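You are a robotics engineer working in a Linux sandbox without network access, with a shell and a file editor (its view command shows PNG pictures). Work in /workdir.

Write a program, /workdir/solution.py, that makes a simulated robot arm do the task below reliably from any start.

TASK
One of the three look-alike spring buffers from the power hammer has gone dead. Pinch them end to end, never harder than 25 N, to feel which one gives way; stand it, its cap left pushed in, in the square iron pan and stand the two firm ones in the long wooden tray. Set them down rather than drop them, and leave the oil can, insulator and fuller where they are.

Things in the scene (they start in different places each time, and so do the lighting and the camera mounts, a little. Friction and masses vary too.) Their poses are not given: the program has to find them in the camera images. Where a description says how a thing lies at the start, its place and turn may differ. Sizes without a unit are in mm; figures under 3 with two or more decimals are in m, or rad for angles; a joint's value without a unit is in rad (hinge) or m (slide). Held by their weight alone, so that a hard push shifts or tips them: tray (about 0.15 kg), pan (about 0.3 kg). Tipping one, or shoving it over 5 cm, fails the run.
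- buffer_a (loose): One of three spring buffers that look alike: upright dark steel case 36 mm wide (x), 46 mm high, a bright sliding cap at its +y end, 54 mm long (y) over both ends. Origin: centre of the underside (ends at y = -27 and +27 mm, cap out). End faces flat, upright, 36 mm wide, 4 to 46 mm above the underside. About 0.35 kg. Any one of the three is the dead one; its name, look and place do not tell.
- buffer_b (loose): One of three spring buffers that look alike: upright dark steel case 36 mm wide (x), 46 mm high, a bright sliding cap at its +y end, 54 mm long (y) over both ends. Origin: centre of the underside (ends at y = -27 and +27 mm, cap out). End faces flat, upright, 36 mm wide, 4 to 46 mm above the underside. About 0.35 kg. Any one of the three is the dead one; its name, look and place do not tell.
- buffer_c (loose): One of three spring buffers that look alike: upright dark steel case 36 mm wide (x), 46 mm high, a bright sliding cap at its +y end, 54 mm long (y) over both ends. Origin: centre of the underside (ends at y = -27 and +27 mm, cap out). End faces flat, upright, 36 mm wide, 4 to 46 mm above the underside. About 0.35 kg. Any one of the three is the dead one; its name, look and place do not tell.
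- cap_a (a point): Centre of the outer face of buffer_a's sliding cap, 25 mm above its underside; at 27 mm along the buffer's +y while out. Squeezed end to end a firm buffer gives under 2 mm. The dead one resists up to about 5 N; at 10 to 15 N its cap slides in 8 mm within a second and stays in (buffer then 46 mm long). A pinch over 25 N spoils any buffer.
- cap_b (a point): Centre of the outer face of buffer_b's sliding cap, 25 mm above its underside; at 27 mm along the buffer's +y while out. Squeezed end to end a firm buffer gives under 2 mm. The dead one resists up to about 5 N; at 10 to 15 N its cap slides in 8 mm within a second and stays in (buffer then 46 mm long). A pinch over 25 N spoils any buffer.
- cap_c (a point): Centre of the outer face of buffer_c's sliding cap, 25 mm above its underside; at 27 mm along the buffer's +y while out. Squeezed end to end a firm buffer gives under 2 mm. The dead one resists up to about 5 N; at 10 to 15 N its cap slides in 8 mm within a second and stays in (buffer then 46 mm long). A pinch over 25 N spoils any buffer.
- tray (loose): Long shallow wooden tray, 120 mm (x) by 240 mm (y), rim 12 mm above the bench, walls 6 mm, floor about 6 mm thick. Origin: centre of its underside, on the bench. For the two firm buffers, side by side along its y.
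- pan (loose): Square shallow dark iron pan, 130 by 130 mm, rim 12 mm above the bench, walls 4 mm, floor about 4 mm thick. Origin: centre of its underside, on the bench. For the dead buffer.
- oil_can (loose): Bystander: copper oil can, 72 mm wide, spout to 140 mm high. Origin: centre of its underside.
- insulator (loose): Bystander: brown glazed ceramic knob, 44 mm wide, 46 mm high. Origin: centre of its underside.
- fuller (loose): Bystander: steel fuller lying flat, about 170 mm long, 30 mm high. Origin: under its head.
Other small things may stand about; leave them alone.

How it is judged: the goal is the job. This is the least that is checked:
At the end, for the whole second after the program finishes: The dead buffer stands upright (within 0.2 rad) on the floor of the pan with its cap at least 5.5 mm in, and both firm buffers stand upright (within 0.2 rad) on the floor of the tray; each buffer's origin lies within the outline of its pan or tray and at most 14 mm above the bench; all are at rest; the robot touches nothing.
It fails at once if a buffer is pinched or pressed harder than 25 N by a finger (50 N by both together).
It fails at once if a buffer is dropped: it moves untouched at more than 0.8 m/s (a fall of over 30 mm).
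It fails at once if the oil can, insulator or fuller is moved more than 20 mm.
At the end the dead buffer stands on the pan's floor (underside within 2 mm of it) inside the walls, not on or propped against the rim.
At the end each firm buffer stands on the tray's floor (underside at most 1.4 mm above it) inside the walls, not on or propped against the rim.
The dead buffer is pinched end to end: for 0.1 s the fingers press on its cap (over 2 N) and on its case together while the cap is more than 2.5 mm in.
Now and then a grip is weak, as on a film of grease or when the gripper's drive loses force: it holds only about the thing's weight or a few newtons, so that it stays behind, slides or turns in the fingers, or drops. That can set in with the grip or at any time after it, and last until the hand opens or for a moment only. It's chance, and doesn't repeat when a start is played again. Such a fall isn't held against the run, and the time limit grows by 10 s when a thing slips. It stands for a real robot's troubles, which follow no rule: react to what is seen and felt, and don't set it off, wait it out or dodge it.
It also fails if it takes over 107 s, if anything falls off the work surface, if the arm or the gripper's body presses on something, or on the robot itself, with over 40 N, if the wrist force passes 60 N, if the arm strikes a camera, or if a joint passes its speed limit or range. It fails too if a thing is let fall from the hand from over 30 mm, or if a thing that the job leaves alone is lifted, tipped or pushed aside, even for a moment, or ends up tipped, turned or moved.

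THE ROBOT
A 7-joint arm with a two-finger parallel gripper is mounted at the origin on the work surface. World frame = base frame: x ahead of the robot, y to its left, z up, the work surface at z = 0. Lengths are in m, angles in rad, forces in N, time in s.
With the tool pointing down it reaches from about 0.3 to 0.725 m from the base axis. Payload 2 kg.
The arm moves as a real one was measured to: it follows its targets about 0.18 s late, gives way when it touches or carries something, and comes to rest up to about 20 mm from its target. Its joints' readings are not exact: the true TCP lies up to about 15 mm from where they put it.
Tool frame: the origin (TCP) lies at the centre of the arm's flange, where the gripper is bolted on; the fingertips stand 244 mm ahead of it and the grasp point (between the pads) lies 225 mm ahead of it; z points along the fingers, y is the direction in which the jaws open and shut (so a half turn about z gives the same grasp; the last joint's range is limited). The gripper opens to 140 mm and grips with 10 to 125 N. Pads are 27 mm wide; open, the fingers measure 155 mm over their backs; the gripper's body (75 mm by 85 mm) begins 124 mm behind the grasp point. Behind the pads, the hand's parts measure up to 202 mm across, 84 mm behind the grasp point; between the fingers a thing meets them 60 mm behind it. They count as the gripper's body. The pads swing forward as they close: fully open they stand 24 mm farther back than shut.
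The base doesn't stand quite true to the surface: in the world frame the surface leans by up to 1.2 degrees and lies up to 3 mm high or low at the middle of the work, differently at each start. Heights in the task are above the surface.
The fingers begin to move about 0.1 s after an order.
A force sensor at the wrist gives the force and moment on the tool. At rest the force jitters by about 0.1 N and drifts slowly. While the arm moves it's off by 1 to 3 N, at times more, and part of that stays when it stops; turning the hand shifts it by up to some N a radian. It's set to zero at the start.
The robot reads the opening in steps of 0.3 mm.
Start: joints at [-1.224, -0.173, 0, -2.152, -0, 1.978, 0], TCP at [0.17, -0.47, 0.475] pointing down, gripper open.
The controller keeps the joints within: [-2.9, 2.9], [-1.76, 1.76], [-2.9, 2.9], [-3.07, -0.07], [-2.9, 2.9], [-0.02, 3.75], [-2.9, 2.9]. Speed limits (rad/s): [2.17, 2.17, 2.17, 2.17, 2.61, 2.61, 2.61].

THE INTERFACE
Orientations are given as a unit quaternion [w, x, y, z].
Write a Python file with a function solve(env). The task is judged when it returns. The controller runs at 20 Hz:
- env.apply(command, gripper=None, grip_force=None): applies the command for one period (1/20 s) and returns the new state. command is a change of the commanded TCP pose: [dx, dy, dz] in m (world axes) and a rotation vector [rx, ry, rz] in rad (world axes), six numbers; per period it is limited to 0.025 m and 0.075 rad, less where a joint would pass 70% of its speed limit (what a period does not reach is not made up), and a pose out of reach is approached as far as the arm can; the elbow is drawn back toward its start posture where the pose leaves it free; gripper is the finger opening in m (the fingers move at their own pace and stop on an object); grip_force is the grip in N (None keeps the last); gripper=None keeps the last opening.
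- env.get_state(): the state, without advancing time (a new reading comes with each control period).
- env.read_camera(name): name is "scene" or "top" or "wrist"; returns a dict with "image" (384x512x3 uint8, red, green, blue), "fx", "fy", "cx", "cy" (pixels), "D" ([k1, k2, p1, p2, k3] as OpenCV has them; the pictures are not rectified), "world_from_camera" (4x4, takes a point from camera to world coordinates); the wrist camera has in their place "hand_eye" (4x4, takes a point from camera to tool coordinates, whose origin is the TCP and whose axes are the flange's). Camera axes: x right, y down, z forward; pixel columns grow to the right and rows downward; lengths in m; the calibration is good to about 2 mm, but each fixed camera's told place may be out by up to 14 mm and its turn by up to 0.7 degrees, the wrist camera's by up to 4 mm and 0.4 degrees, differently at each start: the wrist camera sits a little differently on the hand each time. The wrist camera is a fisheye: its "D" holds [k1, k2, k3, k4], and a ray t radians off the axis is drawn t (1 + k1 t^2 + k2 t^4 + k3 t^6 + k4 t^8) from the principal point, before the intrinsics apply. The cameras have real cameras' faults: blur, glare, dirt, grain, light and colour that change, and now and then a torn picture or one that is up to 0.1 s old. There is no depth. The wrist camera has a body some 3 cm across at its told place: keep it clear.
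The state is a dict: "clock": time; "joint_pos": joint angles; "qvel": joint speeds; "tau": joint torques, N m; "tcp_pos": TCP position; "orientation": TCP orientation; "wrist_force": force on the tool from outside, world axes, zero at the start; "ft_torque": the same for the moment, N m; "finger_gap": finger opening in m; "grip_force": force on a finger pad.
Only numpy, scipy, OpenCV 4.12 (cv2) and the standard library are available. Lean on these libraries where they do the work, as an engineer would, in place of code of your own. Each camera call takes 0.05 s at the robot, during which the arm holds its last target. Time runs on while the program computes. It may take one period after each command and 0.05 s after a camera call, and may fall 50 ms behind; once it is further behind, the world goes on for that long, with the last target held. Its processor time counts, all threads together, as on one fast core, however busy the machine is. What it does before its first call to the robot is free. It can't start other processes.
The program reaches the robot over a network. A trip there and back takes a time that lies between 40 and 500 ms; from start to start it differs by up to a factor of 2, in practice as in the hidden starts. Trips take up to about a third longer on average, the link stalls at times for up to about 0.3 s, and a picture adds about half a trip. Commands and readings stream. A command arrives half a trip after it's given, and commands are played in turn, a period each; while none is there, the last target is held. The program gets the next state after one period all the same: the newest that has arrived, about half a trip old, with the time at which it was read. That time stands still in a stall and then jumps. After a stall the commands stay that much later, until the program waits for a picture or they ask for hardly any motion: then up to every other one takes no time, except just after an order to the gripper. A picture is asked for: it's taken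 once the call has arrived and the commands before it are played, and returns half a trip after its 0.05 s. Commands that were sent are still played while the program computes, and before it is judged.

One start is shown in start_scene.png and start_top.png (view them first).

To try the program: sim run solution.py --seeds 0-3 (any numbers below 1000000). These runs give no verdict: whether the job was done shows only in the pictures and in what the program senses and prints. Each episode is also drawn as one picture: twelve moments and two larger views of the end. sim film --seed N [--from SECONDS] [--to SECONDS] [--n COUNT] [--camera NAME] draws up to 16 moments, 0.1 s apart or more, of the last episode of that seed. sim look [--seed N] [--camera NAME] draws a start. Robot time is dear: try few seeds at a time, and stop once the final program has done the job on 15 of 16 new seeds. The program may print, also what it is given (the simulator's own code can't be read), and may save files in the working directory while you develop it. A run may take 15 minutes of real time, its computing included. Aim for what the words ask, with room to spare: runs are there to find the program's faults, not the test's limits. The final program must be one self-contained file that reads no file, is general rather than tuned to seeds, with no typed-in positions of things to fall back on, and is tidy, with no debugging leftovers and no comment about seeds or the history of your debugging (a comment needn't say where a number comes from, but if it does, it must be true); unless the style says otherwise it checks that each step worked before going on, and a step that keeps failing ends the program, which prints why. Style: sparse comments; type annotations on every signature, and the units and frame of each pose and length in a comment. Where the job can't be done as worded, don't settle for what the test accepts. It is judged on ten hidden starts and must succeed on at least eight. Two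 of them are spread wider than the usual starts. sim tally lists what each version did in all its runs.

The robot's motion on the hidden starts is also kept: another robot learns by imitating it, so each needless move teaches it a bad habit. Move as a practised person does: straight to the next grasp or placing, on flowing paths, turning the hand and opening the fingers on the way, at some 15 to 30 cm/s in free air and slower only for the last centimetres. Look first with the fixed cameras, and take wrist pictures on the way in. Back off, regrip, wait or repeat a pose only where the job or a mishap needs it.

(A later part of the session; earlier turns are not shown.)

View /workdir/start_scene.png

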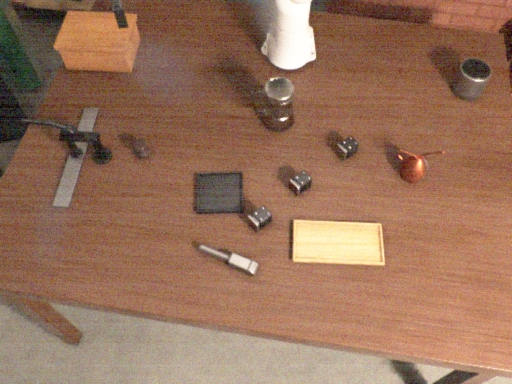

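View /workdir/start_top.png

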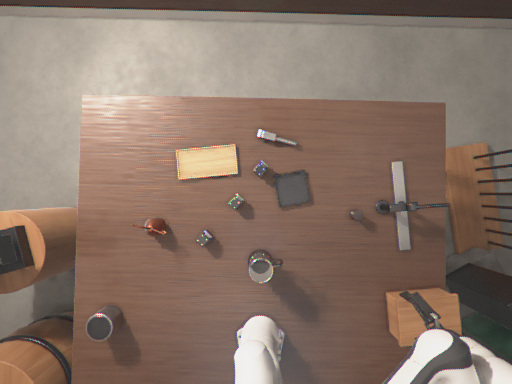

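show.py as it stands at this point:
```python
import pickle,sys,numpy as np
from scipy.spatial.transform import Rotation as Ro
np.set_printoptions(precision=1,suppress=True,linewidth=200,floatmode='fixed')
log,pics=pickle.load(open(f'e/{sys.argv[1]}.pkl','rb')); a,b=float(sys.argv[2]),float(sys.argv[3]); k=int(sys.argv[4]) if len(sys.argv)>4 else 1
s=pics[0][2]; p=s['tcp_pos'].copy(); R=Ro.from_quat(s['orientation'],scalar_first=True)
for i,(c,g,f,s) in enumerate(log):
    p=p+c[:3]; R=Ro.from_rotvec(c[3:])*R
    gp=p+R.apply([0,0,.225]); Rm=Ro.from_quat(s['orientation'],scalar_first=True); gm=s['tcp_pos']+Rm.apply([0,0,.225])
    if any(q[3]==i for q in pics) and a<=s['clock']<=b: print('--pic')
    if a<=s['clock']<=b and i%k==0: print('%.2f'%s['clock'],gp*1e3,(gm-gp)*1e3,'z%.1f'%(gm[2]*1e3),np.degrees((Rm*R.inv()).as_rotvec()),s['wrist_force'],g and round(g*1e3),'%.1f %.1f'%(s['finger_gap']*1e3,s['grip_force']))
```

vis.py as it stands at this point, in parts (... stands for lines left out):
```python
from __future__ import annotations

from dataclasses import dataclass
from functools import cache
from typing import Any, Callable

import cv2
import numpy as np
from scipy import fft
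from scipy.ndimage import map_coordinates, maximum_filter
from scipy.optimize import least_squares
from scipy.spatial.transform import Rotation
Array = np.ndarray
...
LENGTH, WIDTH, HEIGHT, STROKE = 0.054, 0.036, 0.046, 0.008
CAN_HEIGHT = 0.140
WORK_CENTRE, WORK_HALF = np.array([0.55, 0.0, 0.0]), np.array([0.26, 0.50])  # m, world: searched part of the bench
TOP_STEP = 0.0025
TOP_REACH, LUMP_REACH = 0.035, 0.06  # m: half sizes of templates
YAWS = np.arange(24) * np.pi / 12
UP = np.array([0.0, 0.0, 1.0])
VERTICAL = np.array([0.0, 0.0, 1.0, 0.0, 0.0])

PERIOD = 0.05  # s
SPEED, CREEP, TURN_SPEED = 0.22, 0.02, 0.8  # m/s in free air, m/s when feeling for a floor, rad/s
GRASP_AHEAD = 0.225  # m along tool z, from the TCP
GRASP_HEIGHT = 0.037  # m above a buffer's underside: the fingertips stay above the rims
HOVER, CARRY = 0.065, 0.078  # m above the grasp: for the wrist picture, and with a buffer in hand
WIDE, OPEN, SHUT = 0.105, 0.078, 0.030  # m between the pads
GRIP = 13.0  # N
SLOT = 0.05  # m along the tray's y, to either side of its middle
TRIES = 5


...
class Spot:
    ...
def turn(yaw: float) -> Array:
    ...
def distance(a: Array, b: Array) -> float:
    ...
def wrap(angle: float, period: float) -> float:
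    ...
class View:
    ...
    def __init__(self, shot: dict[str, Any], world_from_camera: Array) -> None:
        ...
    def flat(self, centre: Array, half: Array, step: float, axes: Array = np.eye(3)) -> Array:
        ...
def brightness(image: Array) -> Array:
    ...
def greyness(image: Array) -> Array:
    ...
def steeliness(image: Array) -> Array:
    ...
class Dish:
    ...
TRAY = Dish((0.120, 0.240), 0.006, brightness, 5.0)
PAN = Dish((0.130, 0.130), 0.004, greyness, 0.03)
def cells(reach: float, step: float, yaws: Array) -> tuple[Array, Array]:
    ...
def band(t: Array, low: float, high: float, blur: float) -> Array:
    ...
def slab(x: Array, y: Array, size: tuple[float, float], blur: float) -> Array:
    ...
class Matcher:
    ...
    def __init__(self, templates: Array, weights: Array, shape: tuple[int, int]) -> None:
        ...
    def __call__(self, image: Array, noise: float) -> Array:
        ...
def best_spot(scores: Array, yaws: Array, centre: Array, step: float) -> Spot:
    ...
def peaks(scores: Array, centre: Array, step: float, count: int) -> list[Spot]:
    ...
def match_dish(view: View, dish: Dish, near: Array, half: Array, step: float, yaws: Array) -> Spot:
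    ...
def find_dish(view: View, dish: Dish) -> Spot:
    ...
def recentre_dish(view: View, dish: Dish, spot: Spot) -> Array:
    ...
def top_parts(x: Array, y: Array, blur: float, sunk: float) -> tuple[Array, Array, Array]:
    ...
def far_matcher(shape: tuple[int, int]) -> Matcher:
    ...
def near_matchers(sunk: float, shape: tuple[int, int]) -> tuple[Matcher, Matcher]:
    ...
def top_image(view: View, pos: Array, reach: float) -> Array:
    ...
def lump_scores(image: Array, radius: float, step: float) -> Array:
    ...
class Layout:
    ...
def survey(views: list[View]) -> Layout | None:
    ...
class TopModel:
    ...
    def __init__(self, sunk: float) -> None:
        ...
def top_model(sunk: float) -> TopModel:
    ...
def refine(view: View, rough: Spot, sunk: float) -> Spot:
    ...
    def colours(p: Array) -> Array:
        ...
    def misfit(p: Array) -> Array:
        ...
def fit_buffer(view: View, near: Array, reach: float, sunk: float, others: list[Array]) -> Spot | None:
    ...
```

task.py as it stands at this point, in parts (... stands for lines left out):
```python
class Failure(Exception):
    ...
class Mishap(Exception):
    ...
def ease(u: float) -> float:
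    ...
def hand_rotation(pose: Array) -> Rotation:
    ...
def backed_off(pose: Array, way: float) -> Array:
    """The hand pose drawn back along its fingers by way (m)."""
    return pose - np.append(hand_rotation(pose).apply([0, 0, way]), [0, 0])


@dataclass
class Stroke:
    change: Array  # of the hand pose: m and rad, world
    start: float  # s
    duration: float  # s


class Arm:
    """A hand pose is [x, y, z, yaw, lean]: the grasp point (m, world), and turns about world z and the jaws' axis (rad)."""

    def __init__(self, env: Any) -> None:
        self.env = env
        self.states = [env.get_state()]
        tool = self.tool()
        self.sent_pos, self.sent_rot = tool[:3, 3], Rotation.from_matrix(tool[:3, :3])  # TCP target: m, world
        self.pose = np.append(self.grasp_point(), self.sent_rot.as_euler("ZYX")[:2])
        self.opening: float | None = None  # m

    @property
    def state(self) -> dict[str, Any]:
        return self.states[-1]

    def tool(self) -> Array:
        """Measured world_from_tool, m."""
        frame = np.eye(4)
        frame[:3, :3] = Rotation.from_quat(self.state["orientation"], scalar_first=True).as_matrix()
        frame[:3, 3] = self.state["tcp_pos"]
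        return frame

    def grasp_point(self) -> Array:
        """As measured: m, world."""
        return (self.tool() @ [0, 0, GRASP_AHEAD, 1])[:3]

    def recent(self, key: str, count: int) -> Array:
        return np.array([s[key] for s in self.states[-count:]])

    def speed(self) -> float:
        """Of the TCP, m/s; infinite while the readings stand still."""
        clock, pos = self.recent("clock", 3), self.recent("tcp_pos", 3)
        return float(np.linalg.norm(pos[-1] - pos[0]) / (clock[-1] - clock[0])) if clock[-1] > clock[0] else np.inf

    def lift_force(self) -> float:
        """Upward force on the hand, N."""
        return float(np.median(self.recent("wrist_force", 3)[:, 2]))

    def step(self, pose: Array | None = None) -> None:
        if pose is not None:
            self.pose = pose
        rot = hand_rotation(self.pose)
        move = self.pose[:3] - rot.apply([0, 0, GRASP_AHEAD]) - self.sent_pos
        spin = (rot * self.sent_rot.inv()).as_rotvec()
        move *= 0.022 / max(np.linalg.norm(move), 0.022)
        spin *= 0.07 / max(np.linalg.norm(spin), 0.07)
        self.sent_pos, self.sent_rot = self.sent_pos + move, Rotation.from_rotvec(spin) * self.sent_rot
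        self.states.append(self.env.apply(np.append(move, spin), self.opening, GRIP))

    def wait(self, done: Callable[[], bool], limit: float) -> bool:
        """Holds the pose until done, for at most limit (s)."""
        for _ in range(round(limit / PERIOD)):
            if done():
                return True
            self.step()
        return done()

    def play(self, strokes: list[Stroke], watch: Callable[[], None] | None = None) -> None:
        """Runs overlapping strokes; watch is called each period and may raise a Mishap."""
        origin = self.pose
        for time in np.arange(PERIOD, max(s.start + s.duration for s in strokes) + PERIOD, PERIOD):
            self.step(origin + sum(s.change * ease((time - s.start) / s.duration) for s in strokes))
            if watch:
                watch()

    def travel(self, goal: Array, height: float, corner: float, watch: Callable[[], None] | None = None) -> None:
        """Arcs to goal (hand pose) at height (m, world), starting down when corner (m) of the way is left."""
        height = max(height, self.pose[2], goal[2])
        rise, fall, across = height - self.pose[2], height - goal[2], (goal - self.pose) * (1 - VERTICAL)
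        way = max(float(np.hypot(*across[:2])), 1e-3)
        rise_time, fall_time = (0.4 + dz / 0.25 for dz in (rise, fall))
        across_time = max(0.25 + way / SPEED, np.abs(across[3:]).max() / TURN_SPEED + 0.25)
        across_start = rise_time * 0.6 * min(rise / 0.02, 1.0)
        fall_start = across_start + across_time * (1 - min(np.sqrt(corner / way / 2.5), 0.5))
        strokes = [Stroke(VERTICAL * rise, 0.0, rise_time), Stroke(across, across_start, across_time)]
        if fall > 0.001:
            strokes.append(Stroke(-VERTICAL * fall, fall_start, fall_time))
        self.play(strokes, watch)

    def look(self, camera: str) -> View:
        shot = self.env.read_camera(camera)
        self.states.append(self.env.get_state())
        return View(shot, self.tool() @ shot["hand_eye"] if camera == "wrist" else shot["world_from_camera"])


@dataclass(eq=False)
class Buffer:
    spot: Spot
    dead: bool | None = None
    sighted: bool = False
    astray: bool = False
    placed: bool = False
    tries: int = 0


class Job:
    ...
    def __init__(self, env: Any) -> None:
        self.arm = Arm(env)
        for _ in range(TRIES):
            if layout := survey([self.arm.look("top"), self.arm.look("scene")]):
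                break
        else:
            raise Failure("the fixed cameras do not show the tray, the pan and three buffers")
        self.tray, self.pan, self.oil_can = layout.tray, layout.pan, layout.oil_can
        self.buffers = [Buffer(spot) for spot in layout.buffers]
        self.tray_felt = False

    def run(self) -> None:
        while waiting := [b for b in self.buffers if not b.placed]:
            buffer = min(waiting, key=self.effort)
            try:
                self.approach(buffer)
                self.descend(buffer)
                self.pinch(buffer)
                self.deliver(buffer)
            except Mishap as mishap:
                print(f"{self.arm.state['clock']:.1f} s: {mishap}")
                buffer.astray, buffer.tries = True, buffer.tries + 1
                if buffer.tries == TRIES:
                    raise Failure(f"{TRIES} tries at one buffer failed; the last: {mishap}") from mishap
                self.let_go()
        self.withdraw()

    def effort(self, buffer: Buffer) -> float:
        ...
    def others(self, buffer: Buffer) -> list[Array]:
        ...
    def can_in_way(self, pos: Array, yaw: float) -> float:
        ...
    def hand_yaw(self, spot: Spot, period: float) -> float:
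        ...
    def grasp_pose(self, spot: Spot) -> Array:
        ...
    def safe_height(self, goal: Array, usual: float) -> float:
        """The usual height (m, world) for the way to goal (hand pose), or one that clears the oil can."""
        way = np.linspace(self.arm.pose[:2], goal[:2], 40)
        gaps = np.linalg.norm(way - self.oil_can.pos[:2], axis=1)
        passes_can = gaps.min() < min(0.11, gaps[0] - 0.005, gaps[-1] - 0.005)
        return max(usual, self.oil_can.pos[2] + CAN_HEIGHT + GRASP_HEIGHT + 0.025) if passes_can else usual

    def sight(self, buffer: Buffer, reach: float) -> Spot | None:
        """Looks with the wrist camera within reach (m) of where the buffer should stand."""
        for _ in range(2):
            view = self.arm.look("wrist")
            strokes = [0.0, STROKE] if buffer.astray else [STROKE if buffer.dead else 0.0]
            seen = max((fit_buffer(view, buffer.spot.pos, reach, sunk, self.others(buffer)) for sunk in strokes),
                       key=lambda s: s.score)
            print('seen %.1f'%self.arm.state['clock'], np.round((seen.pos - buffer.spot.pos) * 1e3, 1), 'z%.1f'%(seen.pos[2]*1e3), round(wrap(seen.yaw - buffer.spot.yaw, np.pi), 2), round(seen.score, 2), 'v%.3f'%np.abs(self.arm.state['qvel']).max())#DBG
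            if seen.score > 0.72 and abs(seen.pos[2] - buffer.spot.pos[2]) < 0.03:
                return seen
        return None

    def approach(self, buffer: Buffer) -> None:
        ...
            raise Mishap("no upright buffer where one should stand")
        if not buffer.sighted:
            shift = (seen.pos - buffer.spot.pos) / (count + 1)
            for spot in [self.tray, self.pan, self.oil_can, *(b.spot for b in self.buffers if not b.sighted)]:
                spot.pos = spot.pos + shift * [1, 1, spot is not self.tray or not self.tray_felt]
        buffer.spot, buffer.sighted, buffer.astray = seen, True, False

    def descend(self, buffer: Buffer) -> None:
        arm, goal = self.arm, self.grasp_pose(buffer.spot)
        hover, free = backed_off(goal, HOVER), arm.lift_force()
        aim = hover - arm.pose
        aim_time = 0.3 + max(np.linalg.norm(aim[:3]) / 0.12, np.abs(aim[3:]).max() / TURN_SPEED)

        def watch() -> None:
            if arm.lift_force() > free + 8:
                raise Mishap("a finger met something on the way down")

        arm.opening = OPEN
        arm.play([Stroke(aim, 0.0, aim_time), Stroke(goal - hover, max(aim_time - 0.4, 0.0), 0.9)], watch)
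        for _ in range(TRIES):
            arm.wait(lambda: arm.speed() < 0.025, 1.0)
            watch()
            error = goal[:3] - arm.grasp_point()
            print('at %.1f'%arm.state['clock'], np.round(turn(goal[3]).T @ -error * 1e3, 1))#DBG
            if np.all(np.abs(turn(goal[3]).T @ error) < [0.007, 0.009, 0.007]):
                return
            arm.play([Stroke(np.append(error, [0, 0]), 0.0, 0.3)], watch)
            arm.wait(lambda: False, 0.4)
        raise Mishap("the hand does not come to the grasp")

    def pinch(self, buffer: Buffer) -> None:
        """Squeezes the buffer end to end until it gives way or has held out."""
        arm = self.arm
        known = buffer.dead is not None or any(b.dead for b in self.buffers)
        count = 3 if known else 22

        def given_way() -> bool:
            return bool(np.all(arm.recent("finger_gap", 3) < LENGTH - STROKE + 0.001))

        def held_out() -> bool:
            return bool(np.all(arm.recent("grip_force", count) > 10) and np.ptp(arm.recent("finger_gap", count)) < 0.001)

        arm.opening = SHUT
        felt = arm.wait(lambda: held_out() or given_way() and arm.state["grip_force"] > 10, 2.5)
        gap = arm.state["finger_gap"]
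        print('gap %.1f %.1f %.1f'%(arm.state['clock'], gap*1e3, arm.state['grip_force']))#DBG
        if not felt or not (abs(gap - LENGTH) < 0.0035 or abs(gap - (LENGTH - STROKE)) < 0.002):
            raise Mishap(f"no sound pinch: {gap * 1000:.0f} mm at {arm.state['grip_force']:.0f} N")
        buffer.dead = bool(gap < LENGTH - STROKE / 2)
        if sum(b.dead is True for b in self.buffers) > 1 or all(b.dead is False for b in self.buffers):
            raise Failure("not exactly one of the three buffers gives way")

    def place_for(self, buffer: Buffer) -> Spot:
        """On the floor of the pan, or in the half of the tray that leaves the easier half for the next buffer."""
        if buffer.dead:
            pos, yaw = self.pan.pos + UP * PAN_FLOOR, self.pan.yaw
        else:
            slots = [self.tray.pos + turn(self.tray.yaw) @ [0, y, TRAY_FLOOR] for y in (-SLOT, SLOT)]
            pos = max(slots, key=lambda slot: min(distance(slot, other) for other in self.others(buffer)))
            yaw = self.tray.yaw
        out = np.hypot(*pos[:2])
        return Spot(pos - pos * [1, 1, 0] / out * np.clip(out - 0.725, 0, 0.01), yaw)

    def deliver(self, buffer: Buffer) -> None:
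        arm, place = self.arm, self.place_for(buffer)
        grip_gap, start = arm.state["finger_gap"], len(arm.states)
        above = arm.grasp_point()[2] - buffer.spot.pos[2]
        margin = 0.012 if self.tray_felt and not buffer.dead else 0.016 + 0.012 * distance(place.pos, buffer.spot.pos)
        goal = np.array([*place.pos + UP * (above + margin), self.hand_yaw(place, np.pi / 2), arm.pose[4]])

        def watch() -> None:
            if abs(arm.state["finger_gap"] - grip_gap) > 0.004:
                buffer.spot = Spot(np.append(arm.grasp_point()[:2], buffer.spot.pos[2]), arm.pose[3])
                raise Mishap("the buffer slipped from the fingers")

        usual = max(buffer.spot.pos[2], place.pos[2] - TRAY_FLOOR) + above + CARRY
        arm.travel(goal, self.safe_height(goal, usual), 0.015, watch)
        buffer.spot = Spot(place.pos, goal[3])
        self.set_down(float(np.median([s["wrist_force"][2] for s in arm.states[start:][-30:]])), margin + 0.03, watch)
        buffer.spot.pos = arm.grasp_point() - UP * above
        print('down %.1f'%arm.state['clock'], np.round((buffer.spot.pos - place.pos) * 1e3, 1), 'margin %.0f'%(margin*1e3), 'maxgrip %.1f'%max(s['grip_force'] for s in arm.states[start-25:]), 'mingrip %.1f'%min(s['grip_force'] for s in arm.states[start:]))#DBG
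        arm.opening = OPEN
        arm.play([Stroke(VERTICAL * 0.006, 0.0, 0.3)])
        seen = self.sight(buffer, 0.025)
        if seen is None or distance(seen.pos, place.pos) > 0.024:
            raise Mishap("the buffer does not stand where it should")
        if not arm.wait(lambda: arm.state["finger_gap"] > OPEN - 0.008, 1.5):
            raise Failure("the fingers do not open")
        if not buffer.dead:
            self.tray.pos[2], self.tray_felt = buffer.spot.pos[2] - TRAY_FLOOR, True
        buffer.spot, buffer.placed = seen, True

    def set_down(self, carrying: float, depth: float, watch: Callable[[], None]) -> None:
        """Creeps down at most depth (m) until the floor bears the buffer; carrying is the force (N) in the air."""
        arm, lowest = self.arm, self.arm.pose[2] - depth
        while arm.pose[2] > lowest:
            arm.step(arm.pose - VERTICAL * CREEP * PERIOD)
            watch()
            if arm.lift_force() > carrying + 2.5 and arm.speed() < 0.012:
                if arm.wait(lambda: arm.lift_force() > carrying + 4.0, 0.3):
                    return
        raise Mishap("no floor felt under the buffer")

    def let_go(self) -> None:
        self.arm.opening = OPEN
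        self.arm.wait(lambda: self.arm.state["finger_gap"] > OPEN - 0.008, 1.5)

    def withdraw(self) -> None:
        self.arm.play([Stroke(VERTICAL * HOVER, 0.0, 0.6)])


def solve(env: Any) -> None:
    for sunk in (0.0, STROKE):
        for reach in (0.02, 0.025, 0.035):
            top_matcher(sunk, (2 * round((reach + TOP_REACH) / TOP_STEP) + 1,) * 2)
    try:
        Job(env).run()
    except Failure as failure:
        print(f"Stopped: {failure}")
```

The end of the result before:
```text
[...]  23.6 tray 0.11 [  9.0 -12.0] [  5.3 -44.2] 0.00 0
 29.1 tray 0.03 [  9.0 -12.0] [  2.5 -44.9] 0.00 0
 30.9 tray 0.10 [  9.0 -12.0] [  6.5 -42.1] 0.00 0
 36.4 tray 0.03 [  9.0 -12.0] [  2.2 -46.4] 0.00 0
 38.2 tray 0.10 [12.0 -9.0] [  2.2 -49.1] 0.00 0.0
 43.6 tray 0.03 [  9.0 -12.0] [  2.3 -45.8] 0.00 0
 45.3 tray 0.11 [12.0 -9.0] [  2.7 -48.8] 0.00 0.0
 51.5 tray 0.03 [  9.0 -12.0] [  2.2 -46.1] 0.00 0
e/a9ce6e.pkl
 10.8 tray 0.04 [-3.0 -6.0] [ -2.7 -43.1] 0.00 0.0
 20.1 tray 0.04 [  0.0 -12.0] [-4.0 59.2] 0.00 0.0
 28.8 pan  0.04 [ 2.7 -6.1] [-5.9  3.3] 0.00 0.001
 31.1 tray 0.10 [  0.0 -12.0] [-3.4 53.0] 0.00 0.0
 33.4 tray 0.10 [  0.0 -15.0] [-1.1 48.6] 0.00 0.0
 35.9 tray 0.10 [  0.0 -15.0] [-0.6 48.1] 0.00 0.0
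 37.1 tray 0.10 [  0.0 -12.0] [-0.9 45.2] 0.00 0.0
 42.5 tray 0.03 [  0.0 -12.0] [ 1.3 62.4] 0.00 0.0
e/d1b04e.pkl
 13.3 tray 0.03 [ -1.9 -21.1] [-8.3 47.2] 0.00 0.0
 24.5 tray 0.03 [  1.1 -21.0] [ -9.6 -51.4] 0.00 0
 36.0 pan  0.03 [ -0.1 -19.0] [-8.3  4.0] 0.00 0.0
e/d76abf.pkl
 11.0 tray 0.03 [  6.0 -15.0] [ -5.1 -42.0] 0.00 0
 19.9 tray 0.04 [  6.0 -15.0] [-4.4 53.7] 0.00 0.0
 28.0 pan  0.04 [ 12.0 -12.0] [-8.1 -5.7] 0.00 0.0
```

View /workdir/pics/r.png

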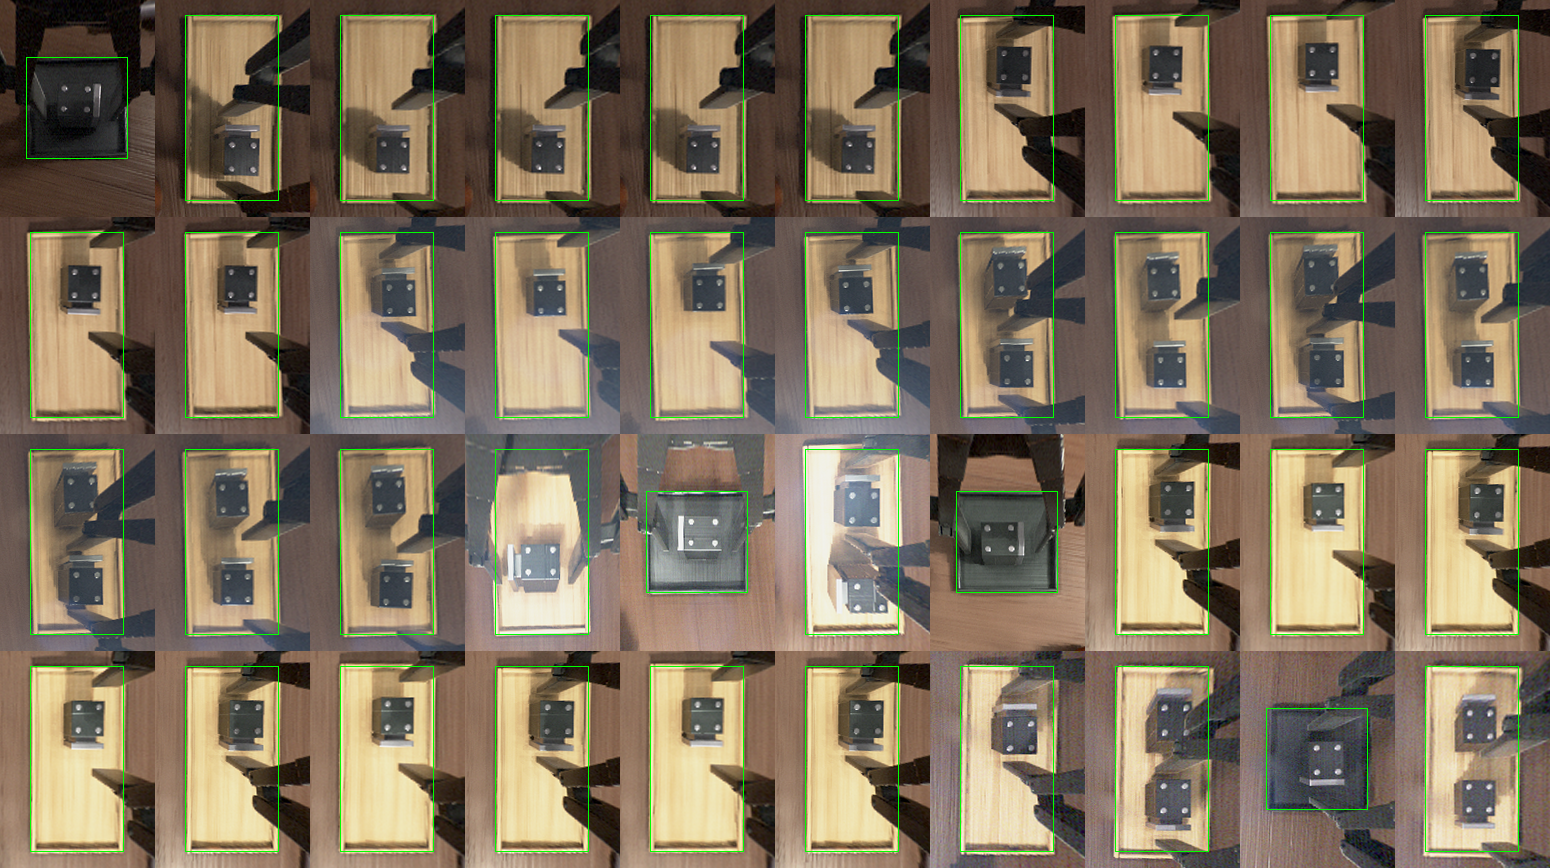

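```bash
cd /workdir; python3 - <<'E'
s=open('vis.py').read()
s=s.replace("GRASP_HEIGHT = 0.037","GRASP_HEIGHT = 0.039").replace("0.065, 0.078  # m above","0.063, 0.083  # m above")
open('vis.py','w').write(s)
s=open('task.py').read()
s=s.replace("    placed: bool = False\n    tries: int = 0\n","    placed: bool = False\n    tries: int = 0\n    trail: list[Array] = field(default_factory=list)  # m, world: where to look for it if it was lost on the way\n")
s=s.replace('''                self.approach(buffer)
                self.descend(buffer)
                self.pinch(buffer)
                self.deliver(buffer)
''','''                self.approach(buffer)
                if not buffer.placed:
                    self.descend(buffer)
                    self.pinch(buffer)
                    self.deliver(buffer)
''')
a=s.index('    def sight(');b=s.index('    def descend(')
s=s[:a]+'''    def dish_for(self, buffer: Buffer) -> tuple[Dish, Spot]:
        return (PAN, self.pan) if buffer.dead else (TRAY, self.tray)

    def sight(self, buffer: Buffer, reach: float) -> Spot:
        """Finds the buffer within reach (m) of where it should be, and notes whether it stands in its dish."""
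        for _ in range(2):
            view = self.arm.look("wrist")
            seen = fit_buffer(view, buffer.spot.pos, reach, STROKE if buffer.dead else 0.0, self.others(buffer))
            if seen: print('seen %.1f'%self.arm.state['clock'], np.round((seen.pos - buffer.spot.pos) * 1e3, 1), 'z%.1f'%(seen.pos[2]*1e3), round(wrap(seen.yaw - buffer.spot.yaw, np.pi), 2), round(seen.score, 2), 'flip %.2f'%(seen.rough.score-seen.flip), 'v%.3f'%np.abs(self.arm.state['qvel']).max())#DBG
            else: print('unseen')#DBG
            if seen and abs(seen.pos[2] - buffer.spot.pos[2]) < 0.035:
                buffer.placed = buffer.dead is not None and self.stands_home(buffer, seen, view)
                return seen
        if buffer.trail:
            buffer.spot.pos = buffer.trail.pop()
        raise Mishap("no upright buffer where one should stand")

    def stands_home(self, buffer: Buffer, seen: Spot, view: View) -> bool:
        """Whether it stands well clear of its dish's walls, and in the tray also within one half."""
        dish, spot = self.dish_for(buffer)
        if distance(seen.pos, spot.pos) > max(dish.size) / 2:
            return False
        spot.pos = recentre_dish(view, dish, spot)
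        offset = np.abs(turn(spot.yaw).T @ (seen.pos - spot.pos))[:2]
        extent = np.abs(turn(seen.yaw - spot.yaw)[:2, :2]) @ [WIDTH / 2, LENGTH / 2]
        room = np.array(dish.size) / 2 - dish.wall - offset - extent
        print('room', np.round(room * 1e3))#DBG
        return bool(room.min() > 0.008 and (buffer.dead or offset[1] > SLOT - 0.02))

    def approach(self, buffer: Buffer) -> None:
        """Goes above the buffer and measures it; a first sighting also corrects what the fixed cameras told."""
        arm, sightings = self.arm, sum(b.sighted for b in self.buffers)
        hover = backed_off(self.grasp_pose(buffer.spot), HOVER)
        if not sightings:
            arm.opening = WIDE
        arm.travel(hover, self.safe_height(hover, hover[2]), 0.02 if sightings else 0.10)
        arm.wait(lambda: False, 0.15)
        seen = self.sight(buffer, 0.08 if buffer.astray else 0.035)
        if not buffer.sighted:
            shift = (seen.pos - buffer.spot.pos) / (sightings + 1)
            unseen = [b.spot for b in self.buffers if not b.sighted]
            unused = [spot for dish, spot in ((TRAY, self.tray), (PAN, self.pan)) if dish not in self.felt]
            for spot in [self.oil_can, *unseen, *unused]:
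                spot.pos = spot.pos + shift
        buffer.spot, buffer.sighted, buffer.astray, buffer.trail = seen, True, False, []

'''+s[b:]
s=s.replace("self.tray_felt = False","self.felt: set[Dish] = set()")
s=s.replace("np.append(error, [0, 0])","np.append(0.7 * error, [0, 0])")
a=s.index('    def pinch(');b=s.index('    def set_down(')
s=s[:a]+'''    def pinch(self, buffer: Buffer) -> None:
        """Squeezes the buffer end to end until it gives way or has held out; a weak grip is taken afresh."""
        arm = self.arm
        known = buffer.dead is not None or any(b.dead for b in self.buffers)

        def steady(count: int) -> bool:
            gaps = arm.recent("finger_gap", count)
            return bool(np.ptp(gaps) < 0.001 and gaps.max() < OPEN - 0.01 and np.ptp(arm.recent("clock", count)) > 0)

        def sound() -> bool:
            count = 3 if known or given_way(arm.state["finger_gap"]) else 22
            return steady(count) and bool(arm.recent("grip_force", count).min() > 10)

        def weak() -> bool:
            return steady(8) and bool(arm.recent("grip_force", 8).max() <= 10)

        for _ in range(3):
            arm.opening = SHUT
            arm.wait(lambda: sound() or weak(), 3.0)
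            gap = arm.state["finger_gap"]
            print('gap %.1f %.1f %.1f'%(arm.state['clock'], gap*1e3, arm.state['grip_force']))#DBG
            if not LENGTH - STROKE - 0.003 < gap < LENGTH + 0.002:
                raise Mishap(f"the buffer is not held end to end: the fingers are {gap * 1000:.0f} mm apart")
            if sound():
                break
            print(f"{arm.state['clock']:.1f} s: the grip is weak")
            self.let_go()
        else:
            raise Mishap("the grip stays weak")
        buffer.dead = given_way(gap)
        if sum(b.dead is True for b in self.buffers) > 1 or all(b.dead is False for b in self.buffers):
            raise Failure("not exactly one of the three buffers gives way")

    def place_for(self, buffer: Buffer) -> Spot:
        """The middle of the pan, or of the tray's half that is farther from the other buffers."""
        dish, spot = self.dish_for(buffer)
        slots = [spot.pos + turn(spot.yaw) @ [0, y, dish.wall] for y in ([0.0] if buffer.dead else [-SLOT, SLOT])]
        others = [b.spot.pos for b in self.buffers if b is not buffer and not b.dead]
        return Spot(max(slots, key=lambda slot: min(distance(slot, other) for other in others)), spot.yaw)

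    def deliver(self, buffer: Buffer) -> None:
        arm, place, (dish, dish_spot) = self.arm, self.place_for(buffer), self.dish_for(buffer)
        origin = buffer.spot.pos
        above = arm.grasp_point()[2] - origin[2]
        margin = 0.015 if dish in self.felt else 0.016 + 0.012 * distance(place.pos, origin)
        goal = np.array([*place.pos + UP * (above + margin), self.hand_yaw(place, np.pi / 2), arm.pose[4]])
        buffer.trail = [origin]

        def watch() -> None:
            below = np.append(arm.grasp_point()[:2], origin[2])
            if distance(below, buffer.trail[-1]) > 0.13:
                buffer.trail.append(below)
            if arm.state["finger_gap"] < SHUT + 0.01:
                buffer.spot = Spot(below, arm.pose[3])
                raise Mishap("the buffer slipped from the fingers")

        start = len(arm.states)#DBG
        arm.travel(goal, self.safe_height(goal, max(origin[2], dish_spot.pos[2]) + above + CARRY), 0.015, watch)
        buffer.spot = Spot(place.pos, goal[3])
        self.set_down(margin + 0.025, watch)
        buffer.dead = given_way(arm.state["finger_gap"])
        floor_error = arm.grasp_point()[2] - above - place.pos[2]
        print('down %.1f'%arm.state['clock'], np.round((arm.grasp_point() - UP * above - place.pos) * 1e3, 1), 'margin %.0f'%(margin*1e3), 'lean %.2f'%goal[4], 'maxgrip %.1f'%max(s['grip_force'] for s in arm.states[start-25:]), 'mingrip %.1f'%min(s['grip_force'] for s in arm.states[start:]))#DBG
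        arm.opening = OPEN
        arm.play([Stroke(VERTICAL * 0.006, 0.0, 0.3)])
        buffer.spot = self.sight(buffer, 0.035)
        buffer.trail = []
        self.let_go()
        if not buffer.placed:
            raise Mishap("the buffer does not stand where it should")
        dish_spot.pos[2] += np.clip(floor_error, -0.01, 0.01)
        self.felt.add(dish)

'''+s[b:]
s=s.replace('''    def set_down(self, carrying: float, depth: float, watch: Callable[[], None]) -> None:
        """Creeps down at most depth (m) until the floor bears the buffer; carrying is the force (N) in the air."""
        arm, lowest = self.arm, self.arm.pose[2] - depth
''','''    def set_down(self, depth: float, watch: Callable[[], None]) -> None:
        """Creeps down, at most by depth (m), until the floor bears the buffer."""
        arm, lowest = self.arm, self.arm.pose[2] - depth
        carrying = np.median(arm.recent("wrist_force", 25)[:, 2])
''')
s=s.replace('''        self.arm.wait(lambda: self.arm.state["finger_gap"] > OPEN - 0.008, 1.5)
''','''        if not self.arm.wait(lambda: self.arm.state["finger_gap"] > OPEN - 0.008, 3.0):
            raise Failure("the fingers do not open")
''')
s=s.replace('''    def withdraw(self) -> None:
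        self.arm.play([Stroke(VERTICAL * HOVER, 0.0, 0.6)])
''','').replace("        self.withdraw()\n","        self.arm.play([Stroke(VERTICAL * HOVER, 0.0, 0.6)])\n")
a=s.index("    for sunk in (0.0, STROKE):\n        for reach");b=s.index("    try:\n        Job")
s=s[:a]+s[b:]
s=s.replace("@dataclass(eq=False)",'''def given_way(gap: float) -> bool:
    """Whether a buffer pinched to gap (m) has its cap pushed in."""
    return bool(gap < LENGTH - STROKE + 0.002)


@dataclass(eq=False)''')
s=s.replace('''            raise Failure("the fingers do not open")



''','''            raise Failure("the fingers do not open")


''')
open('task.py','w').write(s)
E
sed -i 's/import dataclass$/import dataclass, field/' vis.py
cat vis.py task.py wrap.txt > dev.py; sim run dev.py --seeds 2,5,8,16
```

```text
seed 2: ran (32.89 s, 0.07 s of it while the program computed)
  peaks (forces smoothed over 0.04 s; joint_speed as a share of its limit): {'wrist_N': 5.49, 'joint_speed': 0.45}
  printed:
    seen 3.6 [ -0.9 -19.7  -5.7] z-5.7 0.06 0.92 flip 0.39 v0.065
    at 5.1 [-2.6  4.  -1.9]
    gap 6.8 52.5 13.6
    down 10.1 [-5.5  6.6  0.1] margin 18 lean 0.00 maxgrip 14.4 mingrip 13.3
    seen 10.9 [-1.1  7.8 -3.9] z-3.6 -0.02 0.88 flip 0.23 v0.003
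    room [35. 41.]
    seen 13.4 [1.3 1.3 1.9] z-3.8 0.09 0.92 flip 0.37 v0.015
    at 14.9 [-2.7 -0.5 -2.1]
    gap 16.5 52.7 13.9
    down 19.7 [-7.  -0.   0.6] margin 15 lean 0.00 maxgrip 14.0 mingrip 13.3
    seen 20.4 [-1.1  2.6 -5.6] z-5.2 0.02 0.82 flip 0.19 v0.007
    room [35. 34.]
    seen 23.9 [ 5.2 -1.8  1.5] z-3.2 -0.09 0.91 flip 0.37 v0.009
    at 25.3 [-0.8 -3.9 -2.6]
    gap 26.1 45.5 13.3
    down 29.9 [-7.8 -2.3 -0.3] margin 19 lean 0.20 maxgrip 14.3 mingrip 12.9
    seen 30.6 [-5.2 -1.3  0.4] z0.2 0.0 0.89 flip 0.60 v0.024
    room [42. 29.]
    log 4e86c1
seed 5: ran (28.85 s, 0.12 s of it while the program computed)
  peaks (forces smoothed over 0.04 s; joint_speed as a share of its limit): {'wrist_N': 5.6, 'joint_speed': 0.39}
  printed:
    seen 3.9 [-2.  -0.3 -8.5] z-8.5 -0.07 0.92 flip 0.39 v0.044
    at 5.2 [-2.7  2.8 -0.9]
    gap 5.8 45.8 12.8
    down 9.2 [-5.8  2.5  1.5] margin 18 lean 0.00 maxgrip 14.1 mingrip 12.6
    seen 9.8 [-1.9  3.2  3.4] z-1.2 0.05 0.85 flip 0.51 v0.016
    room [31. 36.]
    seen 11.9 [-1.2  0.8  0.9] z-7.6 -0.07 0.85 flip 0.42 v0.027
    at 13.3 [-2.5 -3.1 -1.2]
    gap 13.8 52.7 13.6
    down 17.6 [-6.5 -3.1  6.8] margin 20 lean 0.00 maxgrip 14.1 mingrip 13.3
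    seen 18.2 [ 2.  -0.9  5.3] z3.2 0.01 0.85 flip 0.47 v0.029
    room [32. 26.]
    seen 21.1 [5.4 0.3 7.8] z-0.3 0.13 0.92 flip 0.40 v0.014
    at 22.5 [-3.  -0.9 -0.9]
    gap 23.0 52.5 14.0
    down 26.1 [-4.  -2.9  1.2] margin 15 lean 0.00 maxgrip 14.3 mingrip 13.3
    seen 26.8 [-0.7 -0.1 -0.2] z4.4 -0.02 0.88 flip 0.32 v0.008
    room [35. 25.]
    log 2a4190
seed 8: ran (34.16 s, 0.17 s of it while the program computed)
  peaks (forces smoothed over 0.04 s; joint_speed as a share of its limit): {'wrist_N': 7.0, 'joint_speed': 0.55}
  printed:
    seen 4.1 [-13.1  -4.1  -1.3] z-1.3 -0.05 0.94 flip 0.47 v0.057
    at 5.7 [ 0.5 -4.6 -2.5]
    gap 7.2 52.5 14.4
    down 11.9 [-5.4 -3.2 -0.5] margin 21 lean 0.00 maxgrip 14.4 mingrip 13.6
    seen 12.8 [-3.8 -0.8 -1.2] z3.5 0.02 0.93 flip 0.36 v0.016
    room [20. 35.]
    seen 15.9 [7.  0.7 0.9] z-0.3 -0.07 0.94 flip 0.53 v0.011
    at 17.3 [-1.  -3.6 -1. ]
    gap 18.1 45.2 13.1
    down 22.6 [-6.2  5.1  0.7] margin 21 lean 0.00 maxgrip 13.6 mingrip 13.0
    seen 23.5 [-4.   5.5 -0.6] z2.6 -0.01 0.92 flip 0.72 v0.017
    room [38. 28.]
    seen 25.8 [-2.6  3.6  2.3] z1.5 0.08 0.93 flip 0.42 v0.024
    at 27.3 [-0.2  4.9 -1.7]
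    gap 28.0 52.7 13.4
    down 31.2 [-3.9  1.4  3.1] margin 15 lean 0.00 maxgrip 14.0 mingrip 13.1
    seen 32.0 [ 3.5  1.  -1.6] z2.6 0.0 0.88 flip 0.20 v0.022
    room [36. 23.]
    log 90f9de
seed 16: ran (33.25 s, 0.07 s of it while the program computed)
  peaks (forces smoothed over 0.04 s; joint_speed as a share of its limit): {'wrist_N': 8.74, 'joint_speed': 0.47}
  printed:
    seen 4.5 [  0.2 -12.5   2.6] z2.6 -0.1 0.95 flip 0.46 v0.046
    at 6.1 [-2.2  0.9 -4.1]
    gap 7.7 53.0 13.9
    down 11.7 [-5.5 -1.8 -2. ] margin 19 lean 0.00 maxgrip 14.6 mingrip 13.3
    seen 12.6 [-0.5  0.  -1.3] z7.3 -0.0 0.94 flip 0.20 v0.006
    room [33. 31.]
    seen 14.8 [-3.6  4.1  2.8] z5.4 0.15 0.9 flip 0.41 v0.018
    at 16.6 [-2.   1.9 -1. ]
    gap 17.6 45.5 13.1
    down 20.9 [-5.3  0.8  2.8] margin 18 lean 0.00 maxgrip 13.8 mingrip 12.9
    seen 21.8 [-3.9  4.5  0.4] z8.4 0.01 0.93 flip 0.52 v0.008
    room [42. 33.]
    seen 24.5 [ 4.  4. -0.] z4.0 -0.02 0.85 flip 0.42 v0.019
    at 26.0 [-1.5  3.8 -1.6]
    gap 26.6 52.7 14.1
    down 30.2 [-7.8 -3.2  4.1] margin 15 lean 0.00 maxgrip 14.1 mingrip 12.9
    seen 31.0 [-4.7 -0.8  2.1] z8.7 0.01 0.84 flip 0.35 v0.007
    room [31. 30.]
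    log a425ca
seed 2 drawn, picture: /workdir/pics/film_33_2.png
seed 5 drawn, picture: /workdir/pics/film_33_5.png
seed 8 drawn, picture: /workdir/pics/film_33_8.png
seed 16 drawn, picture: /workdir/pics/film_33_16.png
4 run
```

```bash
cd /workdir; sim film --seed 2 --from 22 --to 29 --n 12; sim tally; python3 show.py 4e86c1 7.5 11.3 2
```

View /workdir/pics/film_33_2.png

```text
picture: /workdir/pics/part_0_2.png
version 1, cap.py: 2 runs, on seeds 0-1; peak wrist force 0 N, highest fall 0 mm, largest shift of a thing to be left alone 0 mm
version 2, cap.py: 18 runs, on seeds 2-19; peak wrist force 0 N, highest fall 0 mm, largest shift of a thing to be left alone 0 mm
version 3, ex1.py: 1 runs, on seeds 0; peak wrist force 1 N, highest fall 0 mm, largest shift of a thing to be left alone 0 mm
version 4, dev.py: 2 runs, on seeds 0-1; peak wrist force 16 N, highest fall 2 mm, largest shift of a thing to be left alone 609 mm
version 5, dev.py: 6 runs, on seeds 2-7; peak wrist force 17 N, highest fall 2 mm, largest shift of a thing to be left alone 465 mm
version 6, dev.py: 4 runs, on seeds 2,5,8,16; peak wrist force 9 N, highest fall 1 mm, largest shift of a thing to be left alone 446 mm
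The program as it stands hasn't run.
7.50 [ 518.1 -257.3  114.5] [-29.6  12.5 -79.1] z35.4 [-0.3  0.4 -8.7] [ 0.5  0.1 -4.8] 30 52.5 13.3
7.60 [ 535.3 -264.8  114.5] [-47.6  18.7 -69.3] z45.2 [ -0.4   0.5 -13.5] [ 0.5 -0.5 -3.8] 30 52.5 13.3
7.72 [ 554.0 -272.9  114.5] [-65.8  25.7 -50.2] z64.3 [ -0.5   0.5 -18.4] [-0.7 -0.3 -4.6] 30 52.5 13.3
7.82 [ 572.6 -281.0  114.5] [-81.4  32.5 -31.7] z82.8 [ -0.7   0.3 -22.4] [-2.0  0.1 -1.8] 30 52.5 13.4
7.91 [ 589.9 -288.5  114.5] [-92.5  37.5 -17.2] z97.2 [ -0.8   0.0 -25.0] [-2.5 -0.5 -1.1] 30 52.5 13.4
8.02 [ 604.3 -294.7  114.5] [-96.2  39.3  -6.0] z108.5 [ -0.9  -0.3 -25.2] [-0.8  0.6 -1.0] 30 52.5 13.4
8.12 [ 614.4 -299.1  110.8] [-92.2  37.8   2.7] z113.5 [ -0.9  -0.5 -23.3] [-0.2  0.9 -0.6] 30 52.5 13.4
8.22 [ 618.8 -301.0  101.0] [-80.2  32.9  12.6] z113.7 [ -0.7  -0.6 -19.7] [-1.1 -0.2 -2.1] 30 52.5 13.4
8.32 [ 618.9 -301.1   87.9] [-62.0  25.9  23.6] z111.5 [ -0.4  -0.5 -14.9] [-0.4  0.2 -3.0] 30 52.5 13.4
8.43 [ 618.9 -301.1   74.2] [-43.5  19.6  34.6] z108.7 [ -0.1  -0.5 -10.3] [ 1.3 -1.3 -3.4] 30 52.5 13.4
8.52 [ 618.9 -301.1   62.6] [-28.3  14.6  43.6] z106.2 [ 0.1 -0.5 -6.7] [ 0.6 -0.9 -2.5] 30 52.5 13.4
8.57 [ 618.9 -301.1   55.9] [-20.1  11.8  48.2] z104.1 [ 0.3 -0.5 -4.9] [ 1.3 -1.0 -4.0] 30 52.5 13.4
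8.72 [ 618.9 -301.1   54.2] [-7.7  6.9 40.0] z94.2 [ 0.6 -0.6 -2.3] [ 1.8 -0.4 -3.5] 30 52.5 13.4
8.79 [ 618.9 -301.1   52.2] [-7.2  6.8 33.3] z85.5 [ 0.8 -0.2 -1.8] [ 0.7 -0.4 -1.8] 30 52.5 13.4
8.92 [ 618.9 -301.1   50.2] [-8.1  7.9 18.6] z68.8 [ 1.2  0.4 -1.5] [-0.6  0.5 -3.8] 30 52.5 13.4
9.03 [ 618.9 -301.1   48.2] [-7.4  8.5  7.0] z55.2 [ 1.4  0.5 -1.4] [-0.6 -0.6 -4.1] 30 52.5 13.4
9.12 [ 618.9 -301.1   46.2] [-6.9  9.0  0.5] z46.7 [ 1.5  0.5 -1.3] [ 0.2 -0.1 -4.0] 30 52.5 13.4
9.20 [ 618.9 -301.1   44.2] [-6.9  9.1 -1.8] z42.4 [ 1.5  0.6 -1.3] [ 0.5  0.5 -4.9] 30 52.5 13.4
9.28 [ 618.9 -301.1   42.2] [-6.9  8.9 -1.3] z40.9 [ 1.4  0.6 -1.3] [ 0.2  0.1 -4.1] 30 52.5 13.4
9.40 [ 618.9 -301.1   40.2] [-6.6  8.3  0.6] z40.8 [ 1.3  0.6 -1.3] [-0.0  0.4 -3.1] 30 52.5 13.4
9.53 [ 618.9 -301.1   38.2] [-6.5  7.8  2.2] z40.4 [ 1.2  0.6 -1.2] [-0.2 -0.1 -3.3] 30 52.5 13.4
9.57 [ 618.9 -301.1   36.2] [-6.4  7.6  3.9] z40.1 [ 1.1  0.6 -1.2] [ 0.3  0.0 -3.0] 30 52.5 13.4
9.62 [ 618.9 -301.1   34.2] [-6.4  7.4  5.3] z39.5 [ 1.1  0.6 -1.2] [-0.2  0.0 -3.2] 30 52.5 13.4
9.82 [ 618.9 -301.1   32.2] [-5.9  7.0  5.5] z37.7 [ 1.0  0.6 -1.1] [-0.2  0.5 -0.1] 30 52.5 13.8
9.92 [ 618.9 -301.1   32.2] [-5.8  6.9  5.5] z37.7 [ 0.9  0.6 -1.1] [-0.6  0.6  0.3] 30 52.5 13.9
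9.96 [ 618.9 -301.1   32.2] [-5.8  6.9  5.5] z37.7 [ 0.9  0.6 -1.1] [-0.6  0.7  0.7] 30 52.5 14.0
10.12 [ 618.9 -301.1   32.2] [-5.5  6.6  5.4] z37.6 [ 0.7  0.6 -1.1] [-0.6  0.9  2.4] 30 52.5 14.3
10.22 [ 618.9 -301.1   33.8] [-5.2  6.4  3.8] z37.6 [ 0.7  0.6 -1.1] [-0.8  1.0  3.5] 78 52.5 14.5
10.32 [ 618.9 -301.1   36.6] [-5.1  6.2  0.9] z37.6 [ 0.6  0.5 -1.0] [-0.7  1.2  3.2] 78 52.5 14.5
10.42 [ 618.9 -301.1   38.2] [-5.0  6.1 -0.6] z37.5 [ 0.5  0.5 -1.0] [-0.9  1.3  3.6] 78 52.5 14.5
--pic
11.05 [ 618.9 -301.1   42.1] [-5.6  3.4 -8.1] z34.0 [ 0.3  0.6 -0.9] [0.0 0.1 0.1] 78 78.1 0.0
11.19 [ 618.9 -301.1   52.0] [ -5.5   3.5 -18.0] z34.0 [ 0.3  0.6 -0.9] [0.0 0.0 0.1] 78 78.1 0.0
11.28 [ 618.9 -301.1   65.0] [ -5.5   3.6 -31.0] z34.0 [ 0.3  0.6 -0.9] [-0.1  0.2  0.2] 78 78.1 0.0
```

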